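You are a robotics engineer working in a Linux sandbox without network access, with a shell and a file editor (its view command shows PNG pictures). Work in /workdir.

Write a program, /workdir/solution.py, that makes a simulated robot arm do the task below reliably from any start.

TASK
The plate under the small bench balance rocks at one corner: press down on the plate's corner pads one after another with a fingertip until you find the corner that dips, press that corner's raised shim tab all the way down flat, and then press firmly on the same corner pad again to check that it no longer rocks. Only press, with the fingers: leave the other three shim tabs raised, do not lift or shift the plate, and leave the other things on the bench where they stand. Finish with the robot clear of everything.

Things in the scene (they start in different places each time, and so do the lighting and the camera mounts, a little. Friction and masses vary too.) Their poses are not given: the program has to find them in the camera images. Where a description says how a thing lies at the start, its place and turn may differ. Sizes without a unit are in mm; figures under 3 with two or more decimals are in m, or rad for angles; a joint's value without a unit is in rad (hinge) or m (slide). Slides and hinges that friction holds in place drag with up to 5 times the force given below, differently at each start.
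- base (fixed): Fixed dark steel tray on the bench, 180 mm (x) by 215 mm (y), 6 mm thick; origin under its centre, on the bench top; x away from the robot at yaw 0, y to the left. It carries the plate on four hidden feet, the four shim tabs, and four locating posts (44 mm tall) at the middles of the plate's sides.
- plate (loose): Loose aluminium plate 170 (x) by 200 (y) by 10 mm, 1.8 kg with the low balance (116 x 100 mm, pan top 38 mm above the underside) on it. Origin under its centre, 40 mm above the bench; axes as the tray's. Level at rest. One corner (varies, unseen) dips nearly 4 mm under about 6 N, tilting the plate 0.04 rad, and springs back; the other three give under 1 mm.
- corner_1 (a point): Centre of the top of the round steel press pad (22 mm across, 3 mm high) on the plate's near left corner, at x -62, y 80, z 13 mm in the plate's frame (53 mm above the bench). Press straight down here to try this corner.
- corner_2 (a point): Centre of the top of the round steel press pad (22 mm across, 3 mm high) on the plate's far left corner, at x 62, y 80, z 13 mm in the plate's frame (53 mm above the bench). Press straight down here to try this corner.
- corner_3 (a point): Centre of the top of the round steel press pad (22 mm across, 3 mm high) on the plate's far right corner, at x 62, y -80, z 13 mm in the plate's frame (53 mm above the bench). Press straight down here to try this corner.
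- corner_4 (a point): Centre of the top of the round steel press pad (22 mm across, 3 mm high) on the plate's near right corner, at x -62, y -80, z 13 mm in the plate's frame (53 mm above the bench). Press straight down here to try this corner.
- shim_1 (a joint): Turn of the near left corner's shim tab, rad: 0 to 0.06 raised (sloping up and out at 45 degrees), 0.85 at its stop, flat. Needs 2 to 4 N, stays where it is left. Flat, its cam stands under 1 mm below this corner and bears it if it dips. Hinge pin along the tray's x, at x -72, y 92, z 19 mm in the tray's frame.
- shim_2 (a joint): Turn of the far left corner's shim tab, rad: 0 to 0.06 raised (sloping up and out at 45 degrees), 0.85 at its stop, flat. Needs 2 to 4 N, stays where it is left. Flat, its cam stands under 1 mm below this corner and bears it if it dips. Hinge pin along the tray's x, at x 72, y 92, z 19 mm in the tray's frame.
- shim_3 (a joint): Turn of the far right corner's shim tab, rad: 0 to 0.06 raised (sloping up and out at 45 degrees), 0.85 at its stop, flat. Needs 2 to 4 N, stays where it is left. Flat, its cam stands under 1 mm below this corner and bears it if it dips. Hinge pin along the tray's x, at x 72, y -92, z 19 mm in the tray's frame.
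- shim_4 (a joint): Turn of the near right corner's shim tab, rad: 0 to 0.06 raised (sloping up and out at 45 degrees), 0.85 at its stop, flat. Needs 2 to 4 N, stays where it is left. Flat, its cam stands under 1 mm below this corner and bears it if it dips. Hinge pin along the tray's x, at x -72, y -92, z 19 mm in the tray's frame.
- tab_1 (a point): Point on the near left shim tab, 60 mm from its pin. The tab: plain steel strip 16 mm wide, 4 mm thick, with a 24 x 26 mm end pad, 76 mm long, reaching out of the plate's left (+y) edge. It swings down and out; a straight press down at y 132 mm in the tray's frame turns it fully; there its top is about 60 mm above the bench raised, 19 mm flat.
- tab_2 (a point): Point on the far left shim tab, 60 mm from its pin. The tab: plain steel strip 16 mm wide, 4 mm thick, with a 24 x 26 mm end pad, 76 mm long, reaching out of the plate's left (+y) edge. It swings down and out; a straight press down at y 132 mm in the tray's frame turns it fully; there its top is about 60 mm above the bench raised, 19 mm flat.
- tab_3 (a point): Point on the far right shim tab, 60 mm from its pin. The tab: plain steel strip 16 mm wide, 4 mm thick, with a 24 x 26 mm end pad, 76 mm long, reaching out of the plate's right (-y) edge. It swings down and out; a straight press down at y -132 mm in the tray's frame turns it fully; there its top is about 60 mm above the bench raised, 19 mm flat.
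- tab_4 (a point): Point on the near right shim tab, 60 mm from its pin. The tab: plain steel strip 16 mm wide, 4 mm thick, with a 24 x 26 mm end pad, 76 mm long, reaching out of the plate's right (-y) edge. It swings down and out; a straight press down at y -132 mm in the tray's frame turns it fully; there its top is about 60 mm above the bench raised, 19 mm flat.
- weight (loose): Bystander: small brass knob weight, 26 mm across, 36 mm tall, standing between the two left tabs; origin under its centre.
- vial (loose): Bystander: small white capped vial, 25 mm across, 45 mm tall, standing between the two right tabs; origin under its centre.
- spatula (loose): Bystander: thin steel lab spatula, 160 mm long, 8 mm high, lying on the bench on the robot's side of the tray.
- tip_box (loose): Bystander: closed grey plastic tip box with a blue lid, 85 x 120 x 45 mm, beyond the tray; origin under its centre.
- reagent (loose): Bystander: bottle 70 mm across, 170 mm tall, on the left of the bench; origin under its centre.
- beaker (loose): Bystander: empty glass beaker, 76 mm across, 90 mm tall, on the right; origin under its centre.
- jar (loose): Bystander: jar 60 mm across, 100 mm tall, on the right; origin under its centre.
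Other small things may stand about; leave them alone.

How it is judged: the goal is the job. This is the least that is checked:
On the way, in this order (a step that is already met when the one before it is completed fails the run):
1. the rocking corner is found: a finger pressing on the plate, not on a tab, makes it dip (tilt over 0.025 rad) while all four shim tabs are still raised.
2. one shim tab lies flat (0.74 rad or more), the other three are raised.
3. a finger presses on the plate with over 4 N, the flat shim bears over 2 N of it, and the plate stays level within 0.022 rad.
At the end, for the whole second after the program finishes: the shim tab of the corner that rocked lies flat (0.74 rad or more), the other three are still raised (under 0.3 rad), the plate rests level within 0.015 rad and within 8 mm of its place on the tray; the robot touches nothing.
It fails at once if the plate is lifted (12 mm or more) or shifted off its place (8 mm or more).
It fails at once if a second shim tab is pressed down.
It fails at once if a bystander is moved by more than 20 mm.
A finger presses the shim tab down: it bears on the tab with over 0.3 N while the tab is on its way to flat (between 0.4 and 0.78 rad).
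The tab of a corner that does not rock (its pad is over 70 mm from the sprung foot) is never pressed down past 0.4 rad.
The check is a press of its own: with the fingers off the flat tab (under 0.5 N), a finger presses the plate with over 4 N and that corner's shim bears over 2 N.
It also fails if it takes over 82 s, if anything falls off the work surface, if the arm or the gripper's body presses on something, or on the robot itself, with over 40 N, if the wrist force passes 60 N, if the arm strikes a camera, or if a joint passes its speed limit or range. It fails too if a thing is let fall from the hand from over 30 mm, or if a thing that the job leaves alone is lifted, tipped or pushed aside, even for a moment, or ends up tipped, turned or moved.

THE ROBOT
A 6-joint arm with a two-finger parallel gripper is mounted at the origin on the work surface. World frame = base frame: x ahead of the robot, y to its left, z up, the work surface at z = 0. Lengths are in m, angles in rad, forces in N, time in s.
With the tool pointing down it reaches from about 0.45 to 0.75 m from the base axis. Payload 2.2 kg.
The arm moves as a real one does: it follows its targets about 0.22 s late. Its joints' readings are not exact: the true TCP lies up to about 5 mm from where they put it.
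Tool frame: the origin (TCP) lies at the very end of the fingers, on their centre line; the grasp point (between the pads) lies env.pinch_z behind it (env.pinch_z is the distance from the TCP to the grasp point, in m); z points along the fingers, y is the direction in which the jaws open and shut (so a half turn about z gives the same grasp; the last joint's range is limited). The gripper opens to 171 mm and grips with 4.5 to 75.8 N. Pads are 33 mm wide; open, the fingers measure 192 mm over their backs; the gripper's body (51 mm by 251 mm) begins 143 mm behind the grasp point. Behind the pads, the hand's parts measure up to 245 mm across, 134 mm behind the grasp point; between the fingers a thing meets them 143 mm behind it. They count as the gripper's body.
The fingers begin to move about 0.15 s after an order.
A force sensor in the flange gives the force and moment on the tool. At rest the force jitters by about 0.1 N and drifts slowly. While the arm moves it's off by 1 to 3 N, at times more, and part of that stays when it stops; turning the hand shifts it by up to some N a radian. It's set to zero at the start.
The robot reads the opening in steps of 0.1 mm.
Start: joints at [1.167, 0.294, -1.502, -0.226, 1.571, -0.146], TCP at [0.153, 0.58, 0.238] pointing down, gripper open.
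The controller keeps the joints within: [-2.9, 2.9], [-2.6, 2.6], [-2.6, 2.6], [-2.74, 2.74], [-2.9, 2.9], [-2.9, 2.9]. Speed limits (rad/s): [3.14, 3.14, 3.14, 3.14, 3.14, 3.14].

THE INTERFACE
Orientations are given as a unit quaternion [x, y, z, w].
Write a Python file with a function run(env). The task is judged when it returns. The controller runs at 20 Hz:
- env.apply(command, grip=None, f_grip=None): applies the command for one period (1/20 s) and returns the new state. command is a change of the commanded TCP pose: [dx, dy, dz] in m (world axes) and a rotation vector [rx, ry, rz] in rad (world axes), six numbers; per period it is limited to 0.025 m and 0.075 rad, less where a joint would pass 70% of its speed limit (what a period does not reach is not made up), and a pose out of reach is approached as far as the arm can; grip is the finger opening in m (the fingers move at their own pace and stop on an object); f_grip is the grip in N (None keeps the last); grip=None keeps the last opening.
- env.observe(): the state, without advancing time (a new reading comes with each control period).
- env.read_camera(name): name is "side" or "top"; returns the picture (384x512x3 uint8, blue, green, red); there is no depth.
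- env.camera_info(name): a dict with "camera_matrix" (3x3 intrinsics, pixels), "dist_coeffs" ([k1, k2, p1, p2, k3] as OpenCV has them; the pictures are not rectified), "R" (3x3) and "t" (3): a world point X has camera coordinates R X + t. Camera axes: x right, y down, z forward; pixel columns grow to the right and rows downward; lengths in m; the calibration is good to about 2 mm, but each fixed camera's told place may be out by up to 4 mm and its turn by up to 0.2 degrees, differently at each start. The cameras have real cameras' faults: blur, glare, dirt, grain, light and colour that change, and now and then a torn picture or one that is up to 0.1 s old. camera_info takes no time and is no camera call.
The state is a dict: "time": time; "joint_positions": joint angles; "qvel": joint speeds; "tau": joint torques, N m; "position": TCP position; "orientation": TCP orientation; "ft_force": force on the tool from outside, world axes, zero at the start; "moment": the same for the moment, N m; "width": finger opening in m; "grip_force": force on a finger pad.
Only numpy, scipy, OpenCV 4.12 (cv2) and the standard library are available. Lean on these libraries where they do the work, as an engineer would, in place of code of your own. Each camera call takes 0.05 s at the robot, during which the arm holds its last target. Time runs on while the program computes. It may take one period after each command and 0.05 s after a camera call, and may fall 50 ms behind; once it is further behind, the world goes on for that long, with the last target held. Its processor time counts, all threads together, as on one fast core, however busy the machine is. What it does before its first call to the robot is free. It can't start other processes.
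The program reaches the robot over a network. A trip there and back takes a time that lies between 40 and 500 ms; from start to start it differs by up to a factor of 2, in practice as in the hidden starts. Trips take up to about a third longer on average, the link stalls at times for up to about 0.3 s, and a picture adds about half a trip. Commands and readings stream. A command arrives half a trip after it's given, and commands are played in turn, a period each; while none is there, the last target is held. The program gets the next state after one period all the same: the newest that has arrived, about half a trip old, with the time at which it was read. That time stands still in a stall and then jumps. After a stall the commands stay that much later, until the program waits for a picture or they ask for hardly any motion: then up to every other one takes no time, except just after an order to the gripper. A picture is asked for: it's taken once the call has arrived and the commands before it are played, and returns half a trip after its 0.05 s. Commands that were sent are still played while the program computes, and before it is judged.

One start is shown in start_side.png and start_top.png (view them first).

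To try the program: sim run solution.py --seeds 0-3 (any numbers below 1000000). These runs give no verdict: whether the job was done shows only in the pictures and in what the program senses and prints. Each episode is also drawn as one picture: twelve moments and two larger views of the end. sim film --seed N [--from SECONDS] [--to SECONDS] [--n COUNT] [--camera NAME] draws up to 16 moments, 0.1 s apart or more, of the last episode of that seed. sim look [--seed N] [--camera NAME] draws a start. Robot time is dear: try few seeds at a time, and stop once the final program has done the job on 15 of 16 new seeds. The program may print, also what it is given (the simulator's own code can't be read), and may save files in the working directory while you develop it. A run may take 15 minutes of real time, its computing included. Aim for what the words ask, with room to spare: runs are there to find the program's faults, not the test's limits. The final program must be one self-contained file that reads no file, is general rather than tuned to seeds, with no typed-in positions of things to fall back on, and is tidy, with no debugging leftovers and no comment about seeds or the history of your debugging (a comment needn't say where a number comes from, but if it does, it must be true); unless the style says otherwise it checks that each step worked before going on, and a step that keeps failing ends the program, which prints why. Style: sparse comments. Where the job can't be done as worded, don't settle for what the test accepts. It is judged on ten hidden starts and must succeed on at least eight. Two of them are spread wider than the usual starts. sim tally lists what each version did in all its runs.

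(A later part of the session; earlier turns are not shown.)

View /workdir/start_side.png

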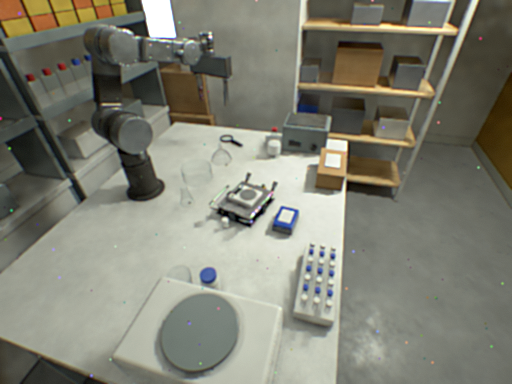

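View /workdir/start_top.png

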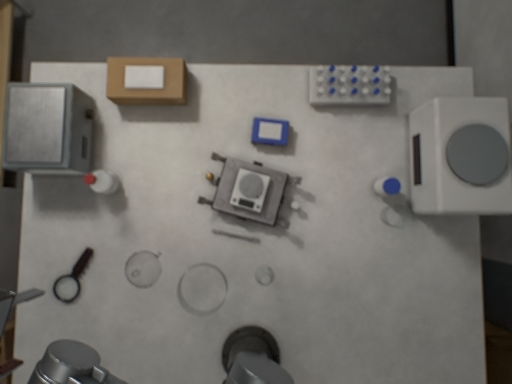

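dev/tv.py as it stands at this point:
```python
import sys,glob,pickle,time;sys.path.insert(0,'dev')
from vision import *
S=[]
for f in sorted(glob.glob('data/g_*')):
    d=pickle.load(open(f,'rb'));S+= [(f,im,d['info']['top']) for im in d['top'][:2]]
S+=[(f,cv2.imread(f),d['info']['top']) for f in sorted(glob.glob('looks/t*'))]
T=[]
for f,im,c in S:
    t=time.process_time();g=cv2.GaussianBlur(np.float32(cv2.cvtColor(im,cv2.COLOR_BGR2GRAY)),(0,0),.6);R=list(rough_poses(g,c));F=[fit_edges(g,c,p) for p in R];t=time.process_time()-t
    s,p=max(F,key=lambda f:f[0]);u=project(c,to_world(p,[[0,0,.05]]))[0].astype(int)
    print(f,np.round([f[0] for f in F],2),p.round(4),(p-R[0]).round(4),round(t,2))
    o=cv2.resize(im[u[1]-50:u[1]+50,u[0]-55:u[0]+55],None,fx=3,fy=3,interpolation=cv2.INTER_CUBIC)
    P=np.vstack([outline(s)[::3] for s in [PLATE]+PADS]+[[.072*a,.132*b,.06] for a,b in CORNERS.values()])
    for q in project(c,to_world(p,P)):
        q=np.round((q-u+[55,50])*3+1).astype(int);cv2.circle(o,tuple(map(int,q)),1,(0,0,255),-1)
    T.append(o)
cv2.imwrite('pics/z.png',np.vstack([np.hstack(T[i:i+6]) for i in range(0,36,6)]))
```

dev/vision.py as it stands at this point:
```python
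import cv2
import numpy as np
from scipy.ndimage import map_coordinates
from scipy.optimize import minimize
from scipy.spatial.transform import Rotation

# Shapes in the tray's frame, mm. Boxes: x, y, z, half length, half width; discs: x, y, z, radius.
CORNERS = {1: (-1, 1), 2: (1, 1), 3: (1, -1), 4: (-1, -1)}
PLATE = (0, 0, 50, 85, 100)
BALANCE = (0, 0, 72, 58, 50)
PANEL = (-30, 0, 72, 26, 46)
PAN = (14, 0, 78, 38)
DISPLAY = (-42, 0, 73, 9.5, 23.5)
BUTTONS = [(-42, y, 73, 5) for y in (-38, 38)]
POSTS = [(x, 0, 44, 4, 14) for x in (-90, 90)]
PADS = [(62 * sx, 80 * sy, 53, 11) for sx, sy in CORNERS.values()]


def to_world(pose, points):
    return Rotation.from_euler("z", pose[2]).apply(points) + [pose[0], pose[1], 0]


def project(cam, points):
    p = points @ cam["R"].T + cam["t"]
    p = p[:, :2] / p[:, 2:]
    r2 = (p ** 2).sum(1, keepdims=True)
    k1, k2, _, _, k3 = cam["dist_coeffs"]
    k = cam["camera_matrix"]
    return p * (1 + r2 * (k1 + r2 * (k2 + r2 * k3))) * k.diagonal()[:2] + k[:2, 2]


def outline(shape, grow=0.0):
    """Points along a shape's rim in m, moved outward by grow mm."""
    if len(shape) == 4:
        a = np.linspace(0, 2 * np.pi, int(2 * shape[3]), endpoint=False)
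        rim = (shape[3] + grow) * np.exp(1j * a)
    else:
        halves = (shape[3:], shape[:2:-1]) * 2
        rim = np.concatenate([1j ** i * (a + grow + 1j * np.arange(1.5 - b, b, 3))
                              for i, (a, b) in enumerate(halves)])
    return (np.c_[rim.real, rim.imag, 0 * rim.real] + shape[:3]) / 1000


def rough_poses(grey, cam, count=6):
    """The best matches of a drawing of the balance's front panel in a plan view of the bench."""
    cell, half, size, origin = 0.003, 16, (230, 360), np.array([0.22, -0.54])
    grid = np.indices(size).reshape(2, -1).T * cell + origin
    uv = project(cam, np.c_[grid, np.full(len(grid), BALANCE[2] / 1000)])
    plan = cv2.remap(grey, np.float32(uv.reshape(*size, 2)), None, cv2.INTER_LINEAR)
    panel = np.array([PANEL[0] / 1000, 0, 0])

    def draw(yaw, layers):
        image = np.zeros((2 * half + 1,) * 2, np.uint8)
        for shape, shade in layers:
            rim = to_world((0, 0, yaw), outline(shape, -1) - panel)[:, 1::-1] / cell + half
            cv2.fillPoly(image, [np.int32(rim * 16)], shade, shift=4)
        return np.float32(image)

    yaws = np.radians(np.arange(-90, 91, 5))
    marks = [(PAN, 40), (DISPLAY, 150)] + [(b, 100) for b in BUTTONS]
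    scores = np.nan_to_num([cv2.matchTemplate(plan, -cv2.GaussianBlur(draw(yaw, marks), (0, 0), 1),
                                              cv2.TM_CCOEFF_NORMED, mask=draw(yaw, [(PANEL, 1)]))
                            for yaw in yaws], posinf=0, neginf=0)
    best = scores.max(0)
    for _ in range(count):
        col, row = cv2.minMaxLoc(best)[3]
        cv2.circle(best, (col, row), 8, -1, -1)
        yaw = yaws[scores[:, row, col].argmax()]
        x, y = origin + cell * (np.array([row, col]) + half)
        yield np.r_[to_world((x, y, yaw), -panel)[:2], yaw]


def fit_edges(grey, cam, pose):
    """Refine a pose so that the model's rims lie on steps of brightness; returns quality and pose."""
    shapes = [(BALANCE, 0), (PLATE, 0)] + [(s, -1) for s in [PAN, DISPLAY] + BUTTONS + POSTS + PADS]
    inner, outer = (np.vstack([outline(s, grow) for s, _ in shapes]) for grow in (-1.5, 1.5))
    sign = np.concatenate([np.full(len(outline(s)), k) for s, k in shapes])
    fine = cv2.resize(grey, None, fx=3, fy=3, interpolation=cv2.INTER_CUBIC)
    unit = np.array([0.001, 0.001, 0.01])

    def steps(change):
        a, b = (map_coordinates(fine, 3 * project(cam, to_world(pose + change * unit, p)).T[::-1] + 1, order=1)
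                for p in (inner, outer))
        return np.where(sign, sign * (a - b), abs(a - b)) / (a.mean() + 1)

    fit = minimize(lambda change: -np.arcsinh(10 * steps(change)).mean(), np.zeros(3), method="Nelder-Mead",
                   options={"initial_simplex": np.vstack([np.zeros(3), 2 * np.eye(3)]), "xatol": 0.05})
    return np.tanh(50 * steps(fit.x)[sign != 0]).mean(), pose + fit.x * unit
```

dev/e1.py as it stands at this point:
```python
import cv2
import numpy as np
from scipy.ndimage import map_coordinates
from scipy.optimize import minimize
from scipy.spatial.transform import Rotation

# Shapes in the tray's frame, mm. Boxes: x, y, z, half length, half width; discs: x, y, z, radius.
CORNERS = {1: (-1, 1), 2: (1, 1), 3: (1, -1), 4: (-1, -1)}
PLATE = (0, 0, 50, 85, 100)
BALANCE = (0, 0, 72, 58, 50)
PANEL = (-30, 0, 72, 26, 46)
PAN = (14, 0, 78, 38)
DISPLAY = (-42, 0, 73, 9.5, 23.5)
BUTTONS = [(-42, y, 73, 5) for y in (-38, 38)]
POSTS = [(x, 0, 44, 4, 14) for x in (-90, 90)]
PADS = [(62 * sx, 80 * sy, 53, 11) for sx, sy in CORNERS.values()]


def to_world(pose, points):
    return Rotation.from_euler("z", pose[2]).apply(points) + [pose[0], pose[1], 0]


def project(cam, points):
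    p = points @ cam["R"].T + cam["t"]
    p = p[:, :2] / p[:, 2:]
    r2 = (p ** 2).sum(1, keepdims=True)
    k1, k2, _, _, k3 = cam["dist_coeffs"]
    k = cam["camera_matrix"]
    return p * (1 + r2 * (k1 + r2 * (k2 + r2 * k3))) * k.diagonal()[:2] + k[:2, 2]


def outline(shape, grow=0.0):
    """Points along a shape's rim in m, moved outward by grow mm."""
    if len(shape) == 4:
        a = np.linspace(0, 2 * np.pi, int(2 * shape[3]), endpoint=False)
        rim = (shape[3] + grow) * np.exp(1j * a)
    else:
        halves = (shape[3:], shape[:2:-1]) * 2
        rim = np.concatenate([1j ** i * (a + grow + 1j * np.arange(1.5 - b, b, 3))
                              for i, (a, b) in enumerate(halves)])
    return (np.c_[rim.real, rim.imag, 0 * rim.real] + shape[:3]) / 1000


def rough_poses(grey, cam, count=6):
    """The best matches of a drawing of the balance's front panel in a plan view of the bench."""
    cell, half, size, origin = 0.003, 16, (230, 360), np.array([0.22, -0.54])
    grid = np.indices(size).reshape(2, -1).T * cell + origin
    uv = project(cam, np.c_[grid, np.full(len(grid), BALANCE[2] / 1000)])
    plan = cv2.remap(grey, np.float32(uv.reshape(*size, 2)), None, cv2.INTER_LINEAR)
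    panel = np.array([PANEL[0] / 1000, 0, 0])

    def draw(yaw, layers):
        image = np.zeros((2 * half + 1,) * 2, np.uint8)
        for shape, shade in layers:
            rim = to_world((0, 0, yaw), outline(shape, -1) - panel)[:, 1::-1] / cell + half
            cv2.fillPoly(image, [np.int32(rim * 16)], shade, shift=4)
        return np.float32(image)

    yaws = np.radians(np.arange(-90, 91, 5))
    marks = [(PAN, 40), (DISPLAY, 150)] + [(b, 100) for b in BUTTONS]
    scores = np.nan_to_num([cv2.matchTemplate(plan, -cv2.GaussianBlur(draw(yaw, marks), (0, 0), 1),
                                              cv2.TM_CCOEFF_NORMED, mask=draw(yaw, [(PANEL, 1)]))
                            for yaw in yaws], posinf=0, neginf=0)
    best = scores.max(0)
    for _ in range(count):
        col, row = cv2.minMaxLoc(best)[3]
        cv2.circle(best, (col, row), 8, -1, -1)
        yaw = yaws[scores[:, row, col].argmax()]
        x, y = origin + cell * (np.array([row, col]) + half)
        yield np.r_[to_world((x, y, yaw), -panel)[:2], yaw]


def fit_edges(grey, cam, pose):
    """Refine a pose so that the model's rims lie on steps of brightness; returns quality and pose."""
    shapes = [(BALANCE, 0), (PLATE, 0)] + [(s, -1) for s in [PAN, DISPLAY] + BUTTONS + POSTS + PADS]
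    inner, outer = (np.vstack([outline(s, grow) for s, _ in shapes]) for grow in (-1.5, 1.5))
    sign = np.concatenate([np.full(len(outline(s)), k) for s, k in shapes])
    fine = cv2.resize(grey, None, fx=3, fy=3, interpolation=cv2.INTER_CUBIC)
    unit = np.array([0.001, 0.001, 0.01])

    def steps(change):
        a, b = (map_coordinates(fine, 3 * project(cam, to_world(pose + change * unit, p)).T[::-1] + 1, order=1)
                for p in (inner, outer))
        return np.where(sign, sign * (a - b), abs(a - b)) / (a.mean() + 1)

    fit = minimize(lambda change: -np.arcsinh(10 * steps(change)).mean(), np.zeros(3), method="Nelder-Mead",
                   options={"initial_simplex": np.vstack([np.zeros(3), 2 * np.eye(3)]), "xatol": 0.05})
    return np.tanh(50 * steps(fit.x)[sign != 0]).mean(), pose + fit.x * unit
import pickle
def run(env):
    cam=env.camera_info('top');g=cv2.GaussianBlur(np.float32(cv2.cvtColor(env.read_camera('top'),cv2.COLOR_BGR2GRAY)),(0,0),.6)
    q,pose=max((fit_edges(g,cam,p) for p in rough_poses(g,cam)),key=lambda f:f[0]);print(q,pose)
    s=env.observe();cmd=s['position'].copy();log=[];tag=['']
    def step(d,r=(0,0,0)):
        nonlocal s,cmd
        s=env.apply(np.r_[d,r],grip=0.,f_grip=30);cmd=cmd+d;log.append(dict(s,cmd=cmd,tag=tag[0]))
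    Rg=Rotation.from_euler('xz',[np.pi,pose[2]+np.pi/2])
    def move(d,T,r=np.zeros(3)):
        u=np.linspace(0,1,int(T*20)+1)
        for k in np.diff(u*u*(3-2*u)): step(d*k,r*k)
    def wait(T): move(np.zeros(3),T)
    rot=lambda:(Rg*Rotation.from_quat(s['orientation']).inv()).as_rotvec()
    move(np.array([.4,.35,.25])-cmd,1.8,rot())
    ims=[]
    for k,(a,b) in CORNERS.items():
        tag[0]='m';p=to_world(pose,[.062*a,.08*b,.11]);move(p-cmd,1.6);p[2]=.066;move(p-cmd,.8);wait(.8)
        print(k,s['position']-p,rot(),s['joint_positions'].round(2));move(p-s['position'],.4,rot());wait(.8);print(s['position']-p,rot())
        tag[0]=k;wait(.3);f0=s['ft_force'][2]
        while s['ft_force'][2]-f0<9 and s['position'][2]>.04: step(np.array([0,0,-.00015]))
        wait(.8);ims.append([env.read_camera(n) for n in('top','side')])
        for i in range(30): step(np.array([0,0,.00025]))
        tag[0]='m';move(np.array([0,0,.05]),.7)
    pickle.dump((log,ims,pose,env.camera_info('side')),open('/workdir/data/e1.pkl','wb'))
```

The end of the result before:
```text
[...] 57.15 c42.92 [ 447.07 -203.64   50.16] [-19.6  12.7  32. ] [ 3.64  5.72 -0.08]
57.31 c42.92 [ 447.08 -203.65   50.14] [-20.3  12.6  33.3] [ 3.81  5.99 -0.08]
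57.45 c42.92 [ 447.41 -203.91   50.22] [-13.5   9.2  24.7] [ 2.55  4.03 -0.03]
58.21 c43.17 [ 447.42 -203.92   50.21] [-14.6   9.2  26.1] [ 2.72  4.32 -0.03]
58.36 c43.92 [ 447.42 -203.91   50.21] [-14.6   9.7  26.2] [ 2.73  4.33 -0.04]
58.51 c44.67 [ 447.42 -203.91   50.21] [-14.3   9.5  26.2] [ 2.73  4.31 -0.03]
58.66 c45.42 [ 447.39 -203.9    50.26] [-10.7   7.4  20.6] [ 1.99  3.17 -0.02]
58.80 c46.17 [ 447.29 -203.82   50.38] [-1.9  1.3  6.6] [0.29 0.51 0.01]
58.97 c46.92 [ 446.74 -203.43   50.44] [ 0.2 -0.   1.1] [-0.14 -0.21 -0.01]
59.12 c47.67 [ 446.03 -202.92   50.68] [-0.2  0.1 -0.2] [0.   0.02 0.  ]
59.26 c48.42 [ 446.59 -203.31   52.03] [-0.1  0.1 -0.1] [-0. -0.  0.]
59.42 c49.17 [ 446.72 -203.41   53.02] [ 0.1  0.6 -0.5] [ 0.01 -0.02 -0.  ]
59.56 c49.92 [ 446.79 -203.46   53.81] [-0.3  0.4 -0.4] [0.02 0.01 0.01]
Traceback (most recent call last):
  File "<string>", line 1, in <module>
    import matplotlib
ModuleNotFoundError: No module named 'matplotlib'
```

```bash
cd /workdir; cat > dev/p2.py <<'E'
import pickle,sys;sys.path.insert(0,'dev')
from vision import *
log,ims,pose,c=pickle.load(open('data/e1.pkl','rb'))
u=project(c,to_world(pose,[[0,0,.12]]))[0].astype(int)
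T=[cv2.resize(i[1][u[1]-60:u[1]+50,u[0]-60:u[0]+60],None,fx=5,fy=5,interpolation=cv2.INTER_CUBIC) for i in ims]
d=pickle.load(open('data/g_9913.pkl','rb'))
T.append(cv2.resize(np.mean(d['top'],0).astype(np.uint8)[270:325,:60],None,fx=10,fy=10,interpolation=cv2.INTER_CUBIC))
T.append(cv2.resize(np.mean(d['side'],0).astype(np.uint8)[20:130,140:260],None,fx=5,fy=5,interpolation=cv2.INTER_CUBIC))
cv2.imwrite('pics/z.png',np.vstack([np.hstack(T[:3]),np.hstack(T[3:])]))
print(log[-1]['width'],log[-1]['grip_force'],[round(s['width'],3) for s in log[:90:6]])
for k in (1,2,3,4):
    L=[s for s in log if s['tag']==k];F=np.array([s['ft_force'] for s in L]);M=np.array([s['moment'] for s in L]);F-=F[:80].mean(0);M-=M[:80].mean(0)
    m=F[:,2]>2.5;A=np.vstack([np.cross(np.eye(3),f).T for f in F[m]]);print(k,np.linalg.lstsq(A,M[m].ravel(),rcond=None)[0].round(4))
F=np.array([s['ft_force'] for s in log if s['tag']=='m']);print(F.std(0),abs(F).max(0))
E
python3 dev/p2.py
```

View /workdir/pics/z.png

View /workdir/pics/film_4_0.png

```text
0.00039600000000000003 0.0 [0.171, 0.169, 0.133, 0.094, 0.056, 0.018, 0.0, 0.0, 0.0, 0.0, 0.0, 0.0, 0.0, 0.0, 0.0]
1 [-0.0646  0.0141 -0.2067]
2 [-0.01    0.0028 -0.2803]
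3 [-0.0109  0.0077 -0.2792]
4 [-0.0173  0.009  -0.2659]
[0.6024218  0.62269119 0.7327419 ] [1.85686463 3.17282841 2.79085468]
```

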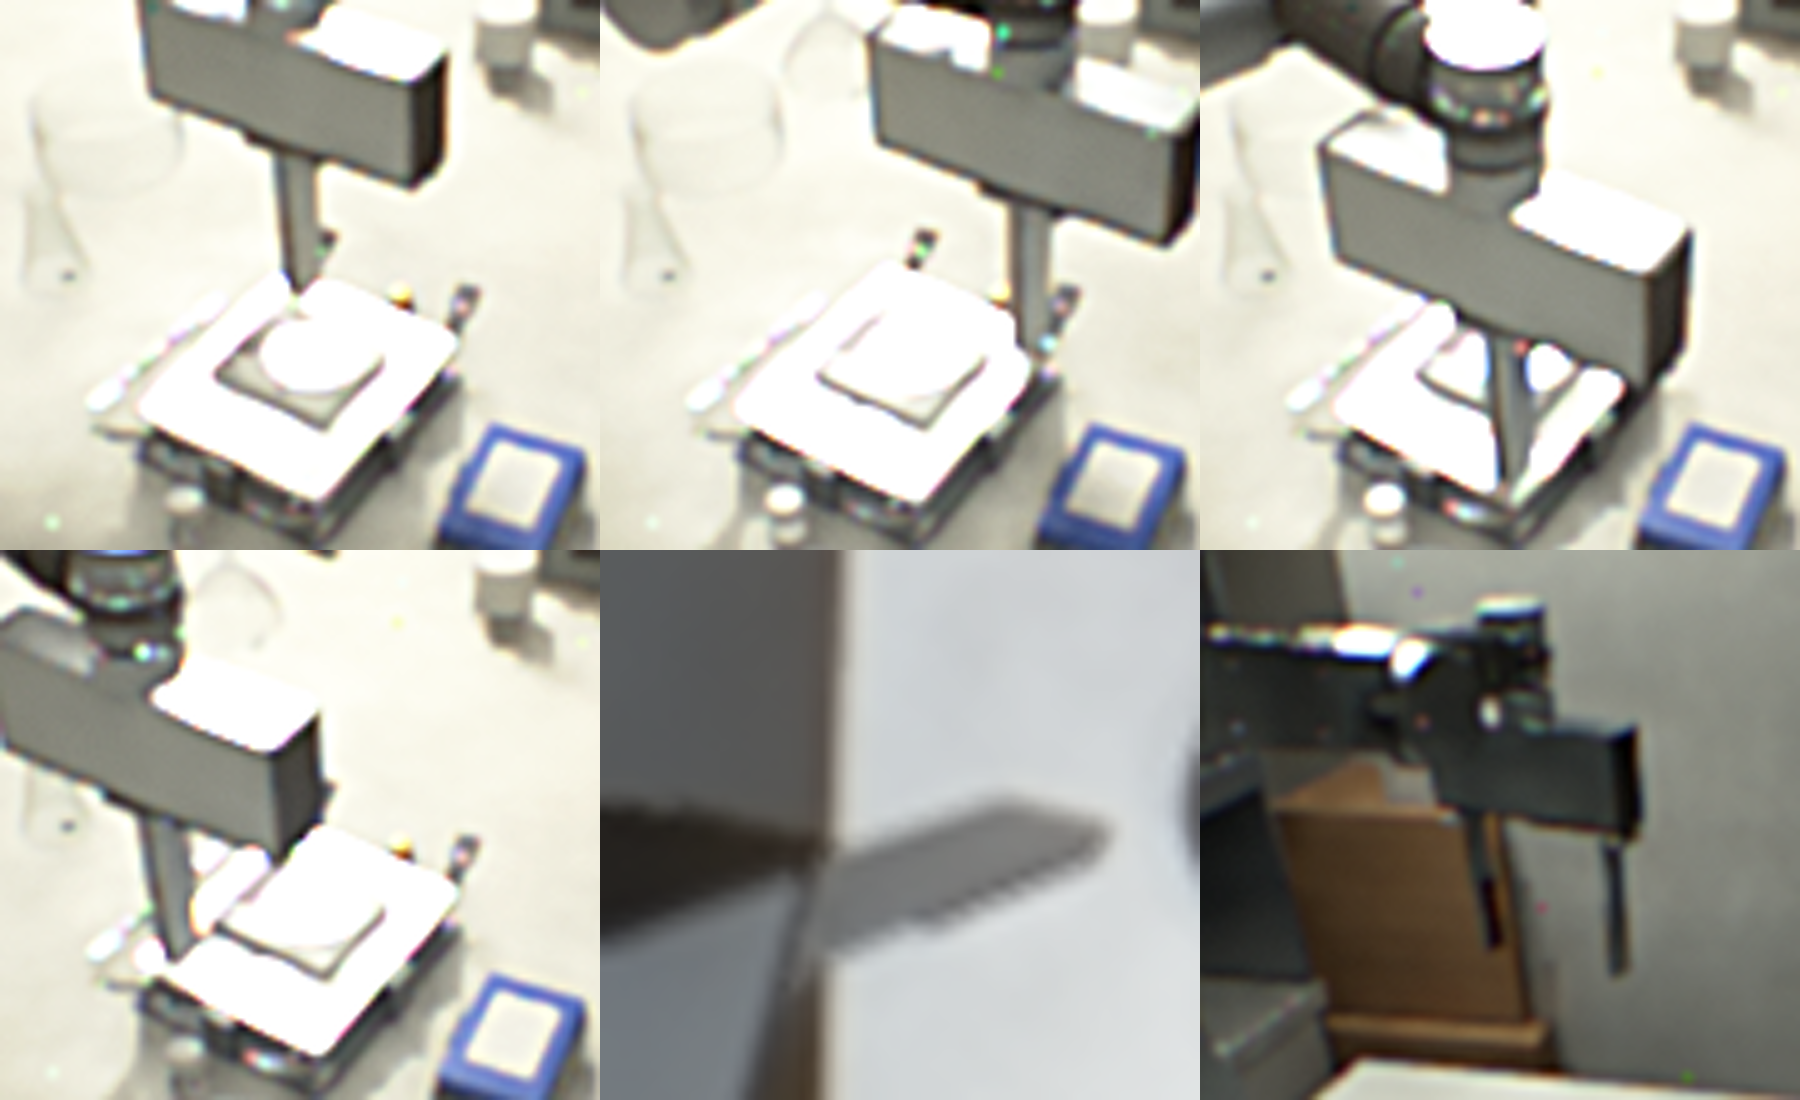

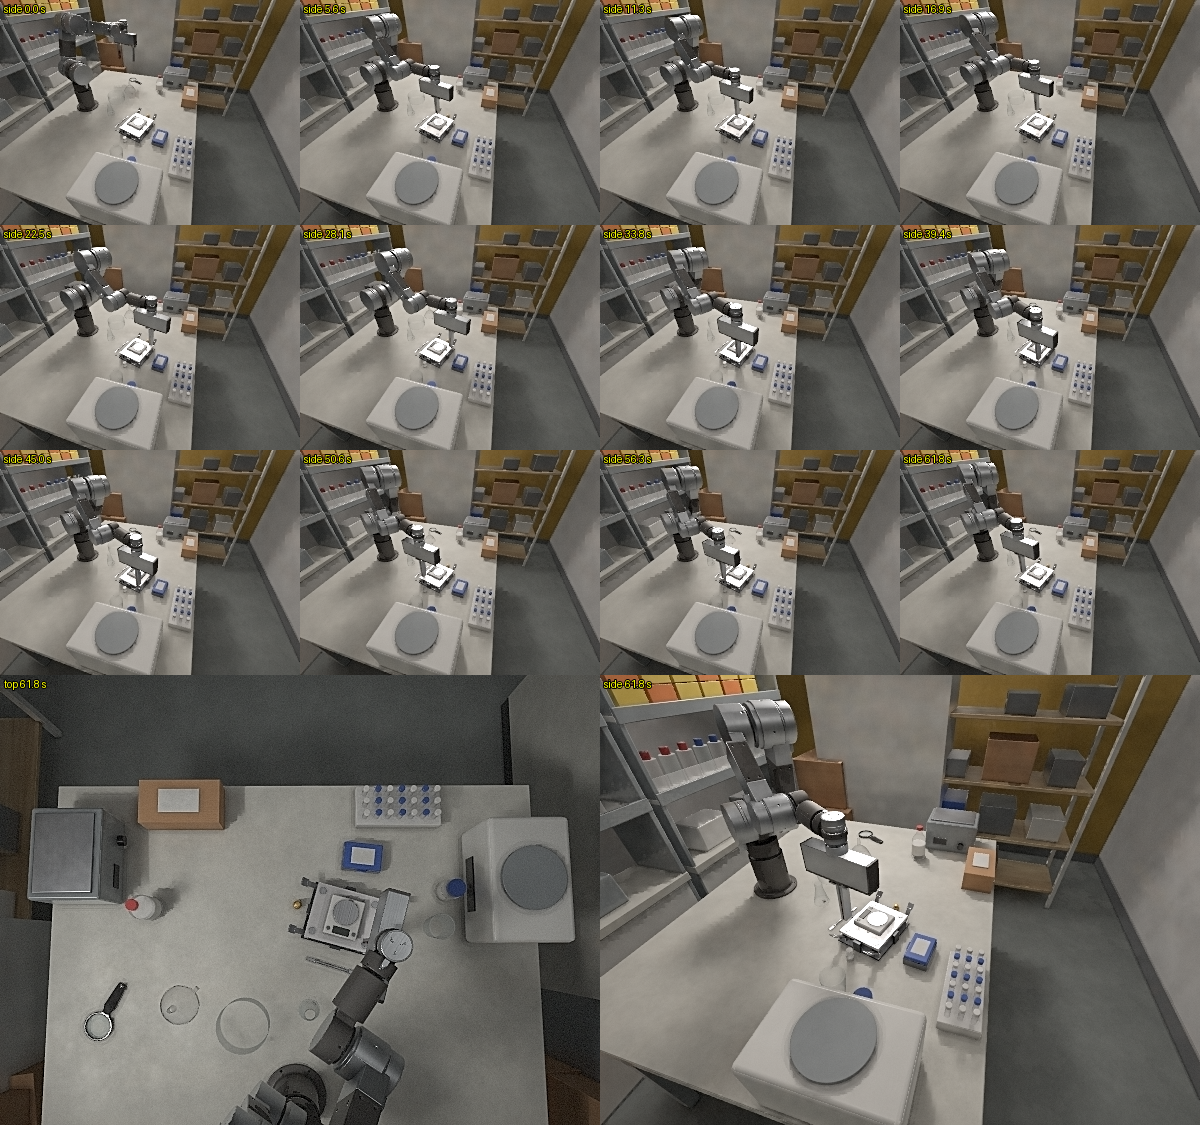

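```bash
cd /workdir; python3 - <<'E'
v=open('dev/vision.py').read()
v=v.replace("return np.tanh(50 * steps(fit.x)[sign != 0]).mean(), pose + fit.x * unit",
"""rims = np.split(np.tanh(30 * steps(fit.x)), np.cumsum([len(outline(s)) for s, _ in shapes]))
    return np.mean([rim.mean() for rim, (_, k) in zip(rims, shapes) if k]), pose + fit.x * unit""")
open('dev/vision.py','w').write(v)
head='''"""Find the plate's rocking corner by touch, press its shim tab flat, and check the corner again."""
from collections import namedtuple

'''
v=v.replace('import map_coordinates','import map_coordinates, median_filter')
v=v.replace('''

def to_world''','''
# Motion, in m, N and s.
PERIOD = 0.05
PAD_X, PAD_Y, PAD_Z = 0.062, 0.080, 0.053
TAB_X, TAB_Y_RAISED, TAB_Y_FLAT, TAB_Z_FLAT = 0.072, 0.127, 0.140, 0.018
TRAVEL_Z = 0.105
PRESS_FORCE, CHECK_FORCE, FORCE_LIMIT = 9.0, 12.0, 40.0
LEAD = 0.0007
DIP = 0.002
DEADLINE = 78.0

Press = namedtuple("Press", "bottom give force")


class StepFailed(Exception):
    pass


def to_world''',1)
body='''

def locate_plate(env):
    """The plate's x, y and yaw, once three pictures agree on them."""
    cam, poses = env.camera_info("top"), []
    for _ in range(10):
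        grey = np.float32(cv2.cvtColor(env.read_camera("top"), cv2.COLOR_BGR2GRAY))
        grey = cv2.GaussianBlur(grey, (0, 0), 0.6)
        quality, pose = max((fit_edges(grey, cam, p) for p in rough_poses(grey, cam)), key=lambda fit: fit[0])
        if quality > 0.42:
            poses.append(pose)
            alike = [p for p in poses if np.all(abs(p - pose) < [0.002, 0.002, 0.02])]
            if len(alike) >= 3:
                return np.median(alike, axis=0)
    raise StepFailed("the plate was not found in the top camera's pictures")


class Arm:
    """Moves the shut fingers; holds the commanded position and the force sensor's zero."""

    def __init__(self, env):
        self.env = env
        self.state = env.observe()
        self.target = self.position
        self.zero = np.zeros(6)

    @property
    def position(self):
        return np.array(self.state["position"])

    @property
    def time(self):
        return self.state["time"]

    @property
    def wrench(self):
        return np.r_[self.state["ft_force"], self.state["moment"]] - self.zero

    def step(self, shift=(0, 0, 0), turn=(0, 0, 0)):
        if shift[2] < -1e-6:
            if np.linalg.norm(self.wrench[:3]) > FORCE_LIMIT:
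                raise StepFailed(f"the wrist force passed {FORCE_LIMIT:.0f} N")
            if self.time > DEADLINE:
                raise StepFailed("out of time")
        self.state = self.env.apply(np.r_[shift, turn], grip=0.0, f_grip=30.0)
        self.target = self.target + shift
        return self.wrench

    def hold(self, seconds):
        return np.mean([self.step() for _ in range(round(seconds / PERIOD))], axis=0)

    def move(self, goal, speed=0.16, turn=np.zeros(3)):
        """Ease to goal on an arc about the base, which stays in reach; returns the wrenches felt."""
        start, end = (np.array([np.hypot(x, y), np.arctan2(y, x), z]) for x, y, z in (self.target, goal))
        seconds = max(np.linalg.norm(goal - self.target) / speed, np.linalg.norm(turn) / 0.6) + 0.35
        shares = (1 - np.cos(np.linspace(0, np.pi, int(seconds / PERIOD) + 1))) / 2
        felt = []
        for share, gain in zip(shares[1:], np.diff(shares)):
            r, a, z = start + share * (end - start)
            felt.append(self.step([r * np.cos(a), r * np.sin(a), z] - self.target, gain * turn))
        return np.array(felt)

    def rise(self, z):
        if self.target[2] < z:
            self.move(np.r_[self.target[:2], z])

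    def settle(self):
        """Wait for rest, then take the measured position as the commanded one."""
        began, trail = self.time, []
        while self.time < began + 3:
            self.step()
            trail.append((self.time, self.position))
            earlier = [p for t, p in trail if t < self.time - 0.14]
            arrived = np.linalg.norm(self.position - self.target) < 0.001 or self.time > began + 1.2
            if arrived and earlier and np.linalg.norm(self.position - earlier[-1]) < 0.0001:
                self.target = self.position
                return
        raise StepFailed("the arm did not come to rest")

    def hover(self, goal):
        """Go over the balance and tabs to goal, and zero the force sensor there."""
        if np.linalg.norm((goal - self.target)[:2]) > 0.004:
            self.rise(TRAVEL_Z)
            self.move(np.r_[goal[:2], self.target[2]])
        for _ in range(3):
            self.move(goal, 0.11)
            self.settle()
            if np.linalg.norm(self.position - goal) < 0.002:
                self.zero = self.zero + self.hold(0.2)
                return
        raise StepFailed(f"the arm cannot reach {goal.round(3)}")

    def press(self, force, floor, dwell=0.2):
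        """Creep straight down until force is felt; returns None if floor comes first."""
        heights, felt, last_time = [], [], None
        while len(felt) < 2 or min(felt[-1][2], felt[-2][2]) < force:
            z = self.position[2]
            if z < floor:
                return None
            # The target leads the measured height by little, so delay cannot build up force.
            least = 0.00003 if self.time != last_time else 0
            last_time = self.time
            felt.append(self.step((0, 0, -np.clip(self.target[2] - z + LEAD, least, 0.0001))))
            heights.append(self.position[2])
        felt = np.array(felt)
        touching = (felt[:, 2] > 2) | (np.linalg.norm(felt[:, 3:5], axis=1) > 0.15)
        free = np.flatnonzero(median_filter(touching.astype(int), 5, mode="nearest") == 0)
        give = heights[free[-1] if len(free) else 0] - heights[-1]
        return Press(heights[-1], give, self.hold(dwell)[2])


class Job:
    def __init__(self, arm, pose):
        self.arm, self.pose = arm, pose
        self.pad_top = PAD_Z

    def point(self, corner, x, y, z):
        sx, sy = CORNERS[corner]
        return to_world(self.pose, [sx * x, sy * y, z])

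    def approach(self):
        # Jaws along the hinges: the fingertips' edge lies across a tab, and the hand is narrow sideways.
        upright = Rotation.from_euler("xz", [np.pi, self.pose[2] + np.pi / 2])
        for z in (self.arm.target[2], TRAVEL_Z):
            turn = (upright * Rotation.from_quat(self.arm.state["orientation"]).inv()).as_rotvec()
            self.arm.move(self.point(1, PAD_X, PAD_Y, z), 0.28, turn)
            self.arm.settle()
        if self.arm.state["width"] > 0.003:
            raise StepFailed("the fingers did not shut")

    def press_pad(self, corner, start, force=PRESS_FORCE, dwell=0.2):
        self.arm.hover(self.point(corner, PAD_X, PAD_Y, start))
        press = self.arm.press(force, PAD_Z - 0.016, dwell)
        if press is None:
            raise StepFailed(f"nothing was felt at pad {corner}")
        print(f"{self.arm.time:.1f} s: pad {corner} gave {press.give * 1000:.1f} mm, "
              f"down to z {press.bottom * 1000:.1f} mm, under {press.force:.0f} N")
        return press

    def find_rocking_corner(self):
        firm = {}
        for corner in list(CORNERS) + [None]:
            if corner is None:
                corner = min(firm, key=firm.get)
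                del firm[corner]
            # The pads already felt show how high the next one is in the arm's own readings.
            level = max(firm.values(), default=PAD_Z)
            press = self.press_pad(corner, level + (0.007, 0.005, 0.003, 0.003)[len(firm)])
            gives, ends_low = press.give > DIP, bool(firm) and level - press.bottom > DIP
            if gives != ends_low:
                press = self.press_pad(corner, press.bottom + 0.006)
            if press.give > DIP:
                self.pad_top = press.bottom + 0.004
                return corner, press
            firm[corner] = press.bottom
        raise StepFailed("no corner was felt to dip")

    def flatten_tab(self, corner):
        flat = self.pad_top - PAD_Z + TAB_Z_FLAT
        for x in TAB_X + np.array([0, 0.007, -0.007]):
            self.arm.hover(self.point(corner, x, TAB_Y_RAISED, self.pad_top + 0.025))
            # The stroke slants outward with the tab's swing and ends just short of the stop.
            felt = self.arm.move(self.point(corner, x, TAB_Y_FLAT, flat + 0.004), 0.018)
            drag = max(np.percentile(felt[len(felt) // 2:, 2], 75), 0)
            self.arm.settle()
            press = self.arm.press(drag + PRESS_FORCE, flat - 0.005)
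            if press and press.bottom < flat + 0.003:
                print(f"{self.arm.time:.1f} s: tab {corner} moved under {drag:.0f} N and stopped "
                      f"{(press.bottom - flat) * 1000:+.1f} mm from flat, under {press.force:.0f} N")
                return
            print(f"tab {corner}: its stop was not felt at the height of a flat tab")
        raise StepFailed(f"tab {corner} could not be pressed flat")

    def shim(self):
        self.approach()
        corner, dipped = self.find_rocking_corner()
        for _ in range(2):
            self.flatten_tab(corner)
            check = self.press_pad(corner, self.pad_top + 0.002, CHECK_FORCE, dwell=1.0)
            if check.bottom - dipped.bottom > DIP:
                print(f"Done: corner {corner} is shimmed and no longer rocks.")
                return
        raise StepFailed(f"corner {corner} still rocks with its tab pressed down")


def run(env):
    arm = Arm(env)
    home = arm.position
    try:
        pose = locate_plate(env)
        print(f"plate at x {pose[0]:.3f} m, y {pose[1]:.3f} m, yaw {pose[2]:.2f} rad")
        Job(arm, pose).shim()
    except StepFailed as reason:
        print(f"Stopped: {reason}.")
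    arm.rise(home[2])
    if arm.time < DEADLINE - 5:
        arm.move(home, 0.28)
    arm.hold(0.4)
'''
open('solution.py','w').write(head+v+body)
E
cat > dev/mk.sh <<'E'
cp solution.py dev/logged.py; cat >> dev/logged.py <<'F'
_run=run
def run(env):
    import pickle
    log=[]
    class W:
        def __getattr__(s,n): return getattr(env,n)
        def apply(s,c,**k):
            r=env.apply(c,**k);log.append(dict(r,c=c));return r
    try:_run(W())
    finally:
        k=int(abs(env.camera_info('top')['t'][0])*1e6);print('log',k)
        pickle.dump(log,open('/workdir/data/l_%d.pkl'%k,'wb'))
    print(locate_plate(env))
F
E
python3 dev/tv.py | cut -c1-60
python3 - <<'E'
import pickle,numpy as np
log=pickle.load(open('/workdir/data/e1.pkl','rb'))[0]
q=np.array([s['joint_positions'] for s in log]);p=np.array([s['position'] for s in log])
w=p[:,2]+1j*(p[:,0]*np.cos(q[:,0])+p[:,1]*np.sin(q[:,0]));lat=(-p[:,0]*np.sin(q[:,0])+p[:,1]*np.cos(q[:,0])).mean()
A=np.c_[np.ones(len(q)),np.exp(1j*q[:,1]),np.exp(1j*(q[:,1]-q[:,2]))][20:];x=np.linalg.lstsq(A,w[20:],rcond=None)[0];print(x,abs(A@x-w[20:]).max(),lat)
for z in(.018,.05,.105,.238):
    d=abs(x[1]+x[2]*np.exp(2.6j));print(z,d,np.hypot(x[0].imag+np.sqrt(max(d*d-(z-x[0].real)**2,0)),lat))
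E
```

```bash
cd /workdir; sh dev/mk.sh; sim run dev/logged.py --seeds 0-1
```

```text
data/g_11109.pkl [ 0.95 -0.02  0.09  0.02  0.08  0.11] [ 0.5
data/g_11109.pkl [ 0.95 -0.01  0.08 -0.02  0.08  0.11] [ 0.5
data/g_23235.pkl [0.95 0.04 0.1  0.19 0.12 0.21] [ 0.5322 -0
data/g_23235.pkl [0.93 0.02 0.15 0.23 0.06 0.04] [ 0.5322 -0
data/g_9913.pkl [0.78 0.13 0.13 0.1  0.06 0.1 ] [0.5298 0.12
data/g_9913.pkl [0.77 0.12 0.13 0.1  0.07 0.1 ] [0.5298 0.12
looks/t100.png [0.86 0.08 0.07 0.02 0.1  0.05] [ 0.5699  0.0
looks/t101.png [0.78 0.06 0.16 0.09 0.03 0.14] [ 0.5444 -0.0
looks/t102.png [0.95 0.23 0.14 0.06 0.06 0.01] [ 0.5032  0.0
looks/t103.png [0.94 0.17 0.22 0.1  0.09 0.18] [0.6203 0.014
looks/t104.png [0.98 0.18 0.16 0.31 0.1  0.06] [ 0.5508  0.0
looks/t105.png [0.83 0.11 0.27 0.15 0.13 0.11] [ 0.6204 -0.0
looks/t106.png [0.94 0.25 0.17 0.1  0.29 0.04] [ 0.6268 -0.0
looks/t107.png [0.71 0.14 0.21 0.27 0.08 0.07] [0.5467 0.000
looks/t108.png [0.83 0.29 0.13 0.21 0.06 0.11] [ 0.5666 -0.0
looks/t109.png [0.9  0.2  0.14 0.18 0.17 0.05] [ 0.6279  0.0
looks/t110.png [0.93 0.16 0.3  0.12 0.05 0.01] [ 0.586   0.0
looks/t111.png [0.95 0.03 0.38 0.11 0.19 0.16] [ 0.6    -0.0
looks/t112.png [0.9  0.18 0.03 0.02 0.13 0.16] [ 0.5562  0.1
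looks/t113.png [0.96 0.16 0.18 0.16 0.24 0.08] [ 0.5327 -0.1
looks/t114.png [0.48 0.13 0.22 0.13 0.24 0.2 ] [ 0.5988 -0.0
looks/t115.png [0.88 0.29 0.15 0.11 0.22 0.06] [ 0.5434 -0.0
looks/t116.png [0.86 0.19 0.19 0.34 0.09 0.19] [0.6103 0.052
looks/t117.png [0.33 0.03 0.13 0.18 0.1  0.1 ] [ 0.5213 -0.0
looks/t118.png [0.81 0.15 0.01 0.03 0.06 0.02] [ 0.5577  0.1
looks/t119.png [0.96 0.04 0.1  0.09 0.1  0.21] [ 0.5261  0.0
looks/t120.png [0.94 0.16 0.18 0.24 0.11 0.13] [ 0.6122 -0.0
looks/t121.png [ 0.99 -0.03  0.1   0.05  0.12  0.06] [0.5289
looks/t122.png [0.94 0.23 0.23 0.14 0.13 0.07] [ 0.5952 -0.0
looks/t123.png [ 0.87  0.18  0.2   0.15 -0.02  0.06] [ 0.527
looks/t124.png [0.91 0.14 0.33 0.18 0.25 0.02] [0.5231 0.053
looks/t125.png [0.52 0.16 0.12 0.15 0.12 0.05] [ 0.607   0.0
looks/t126.png [0.73 0.17 0.11 0.08 0.14 0.13] [0.5901 0.103
looks/t127.png [0.36 0.15 0.08 0.16 0.04 0.15] [ 0.5182 -0.0
looks/t128.png [0.97 0.04 0.12 0.14 0.04 0.22] [ 0.6141  0.0
looks/t129.png [0.97 0.06 0.03 0.11 0.09 0.04] [ 0.5889 -0.0
[0.00753265+0.22005907j 0.31267021+0.00230431j 0.29033531+0.00116802j] 0.002308597742075589 0.08764857120471925
0.018 0.16369849814979343 0.3933130316756218
0.05 0.16369849814979343 0.3881778488935212
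0.105 0.16369849814979343 0.36233905892848733
0.238 0.16369849814979343 0.23687183769470488
```

```text
seed 0: ran (63.93 s, 3.21 s of it while the program computed)
  peaks (forces smoothed over 0.04 s; joint_speed as a share of its limit): {'wrist_N': 23.57, 'joint_speed': 0.29}
  printed:
    plate at x 0.528 m, y -0.143 m, yaw -0.27 rad
    16.9 s: pad 1 gave 0.2 mm, down to z 50.3 mm, under 14 N
    25.1 s: pad 2 gave 0.5 mm, down to z 49.9 mm, under 12 N
    35.6 s: pad 3 gave 3.8 mm, down to z 46.2 mm, under 10 N
    46.8 s: tab 3 moved under 3 N and stopped +1.2 mm from flat, under 14 N
    54.6 s: pad 3 gave 1.0 mm, down to z 49.1 mm, under 13 N
    Done: corner 3 is shimmed and no longer rocks.
    log 11109
    [ 0.528476   -0.14343715 -0.27235166]
seed 1: ran (54.3 s, 3.24 s of it while the program computed)
  peaks (forces smoothed over 0.04 s; joint_speed as a share of its limit): {'wrist_N': 25.21, 'joint_speed': 0.35}
  printed:
    plate at x 0.530 m, y 0.128 m, yaw 0.25 rad
    18.2 s: pad 1 gave 3.8 mm, down to z 46.6 mm, under 14 N
    24.7 s: pad 1 gave 3.8 mm, down to z 46.7 mm, under 13 N
    37.1 s: tab 1 moved under 9 N and stopped +0.8 mm from flat, under 20 N
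    46.5 s: pad 1 gave 0.9 mm, down to z 49.5 mm, under 17 N
    Done: corner 1 is shimmed and no longer rocks.
    log 9913
    [0.5297768  0.12776139 0.25370392]
seed 0 drawn, picture: /workdir/pics/film_6_0.png
seed 1 drawn, picture: /workdir/pics/film_6_1.png
2 run
```

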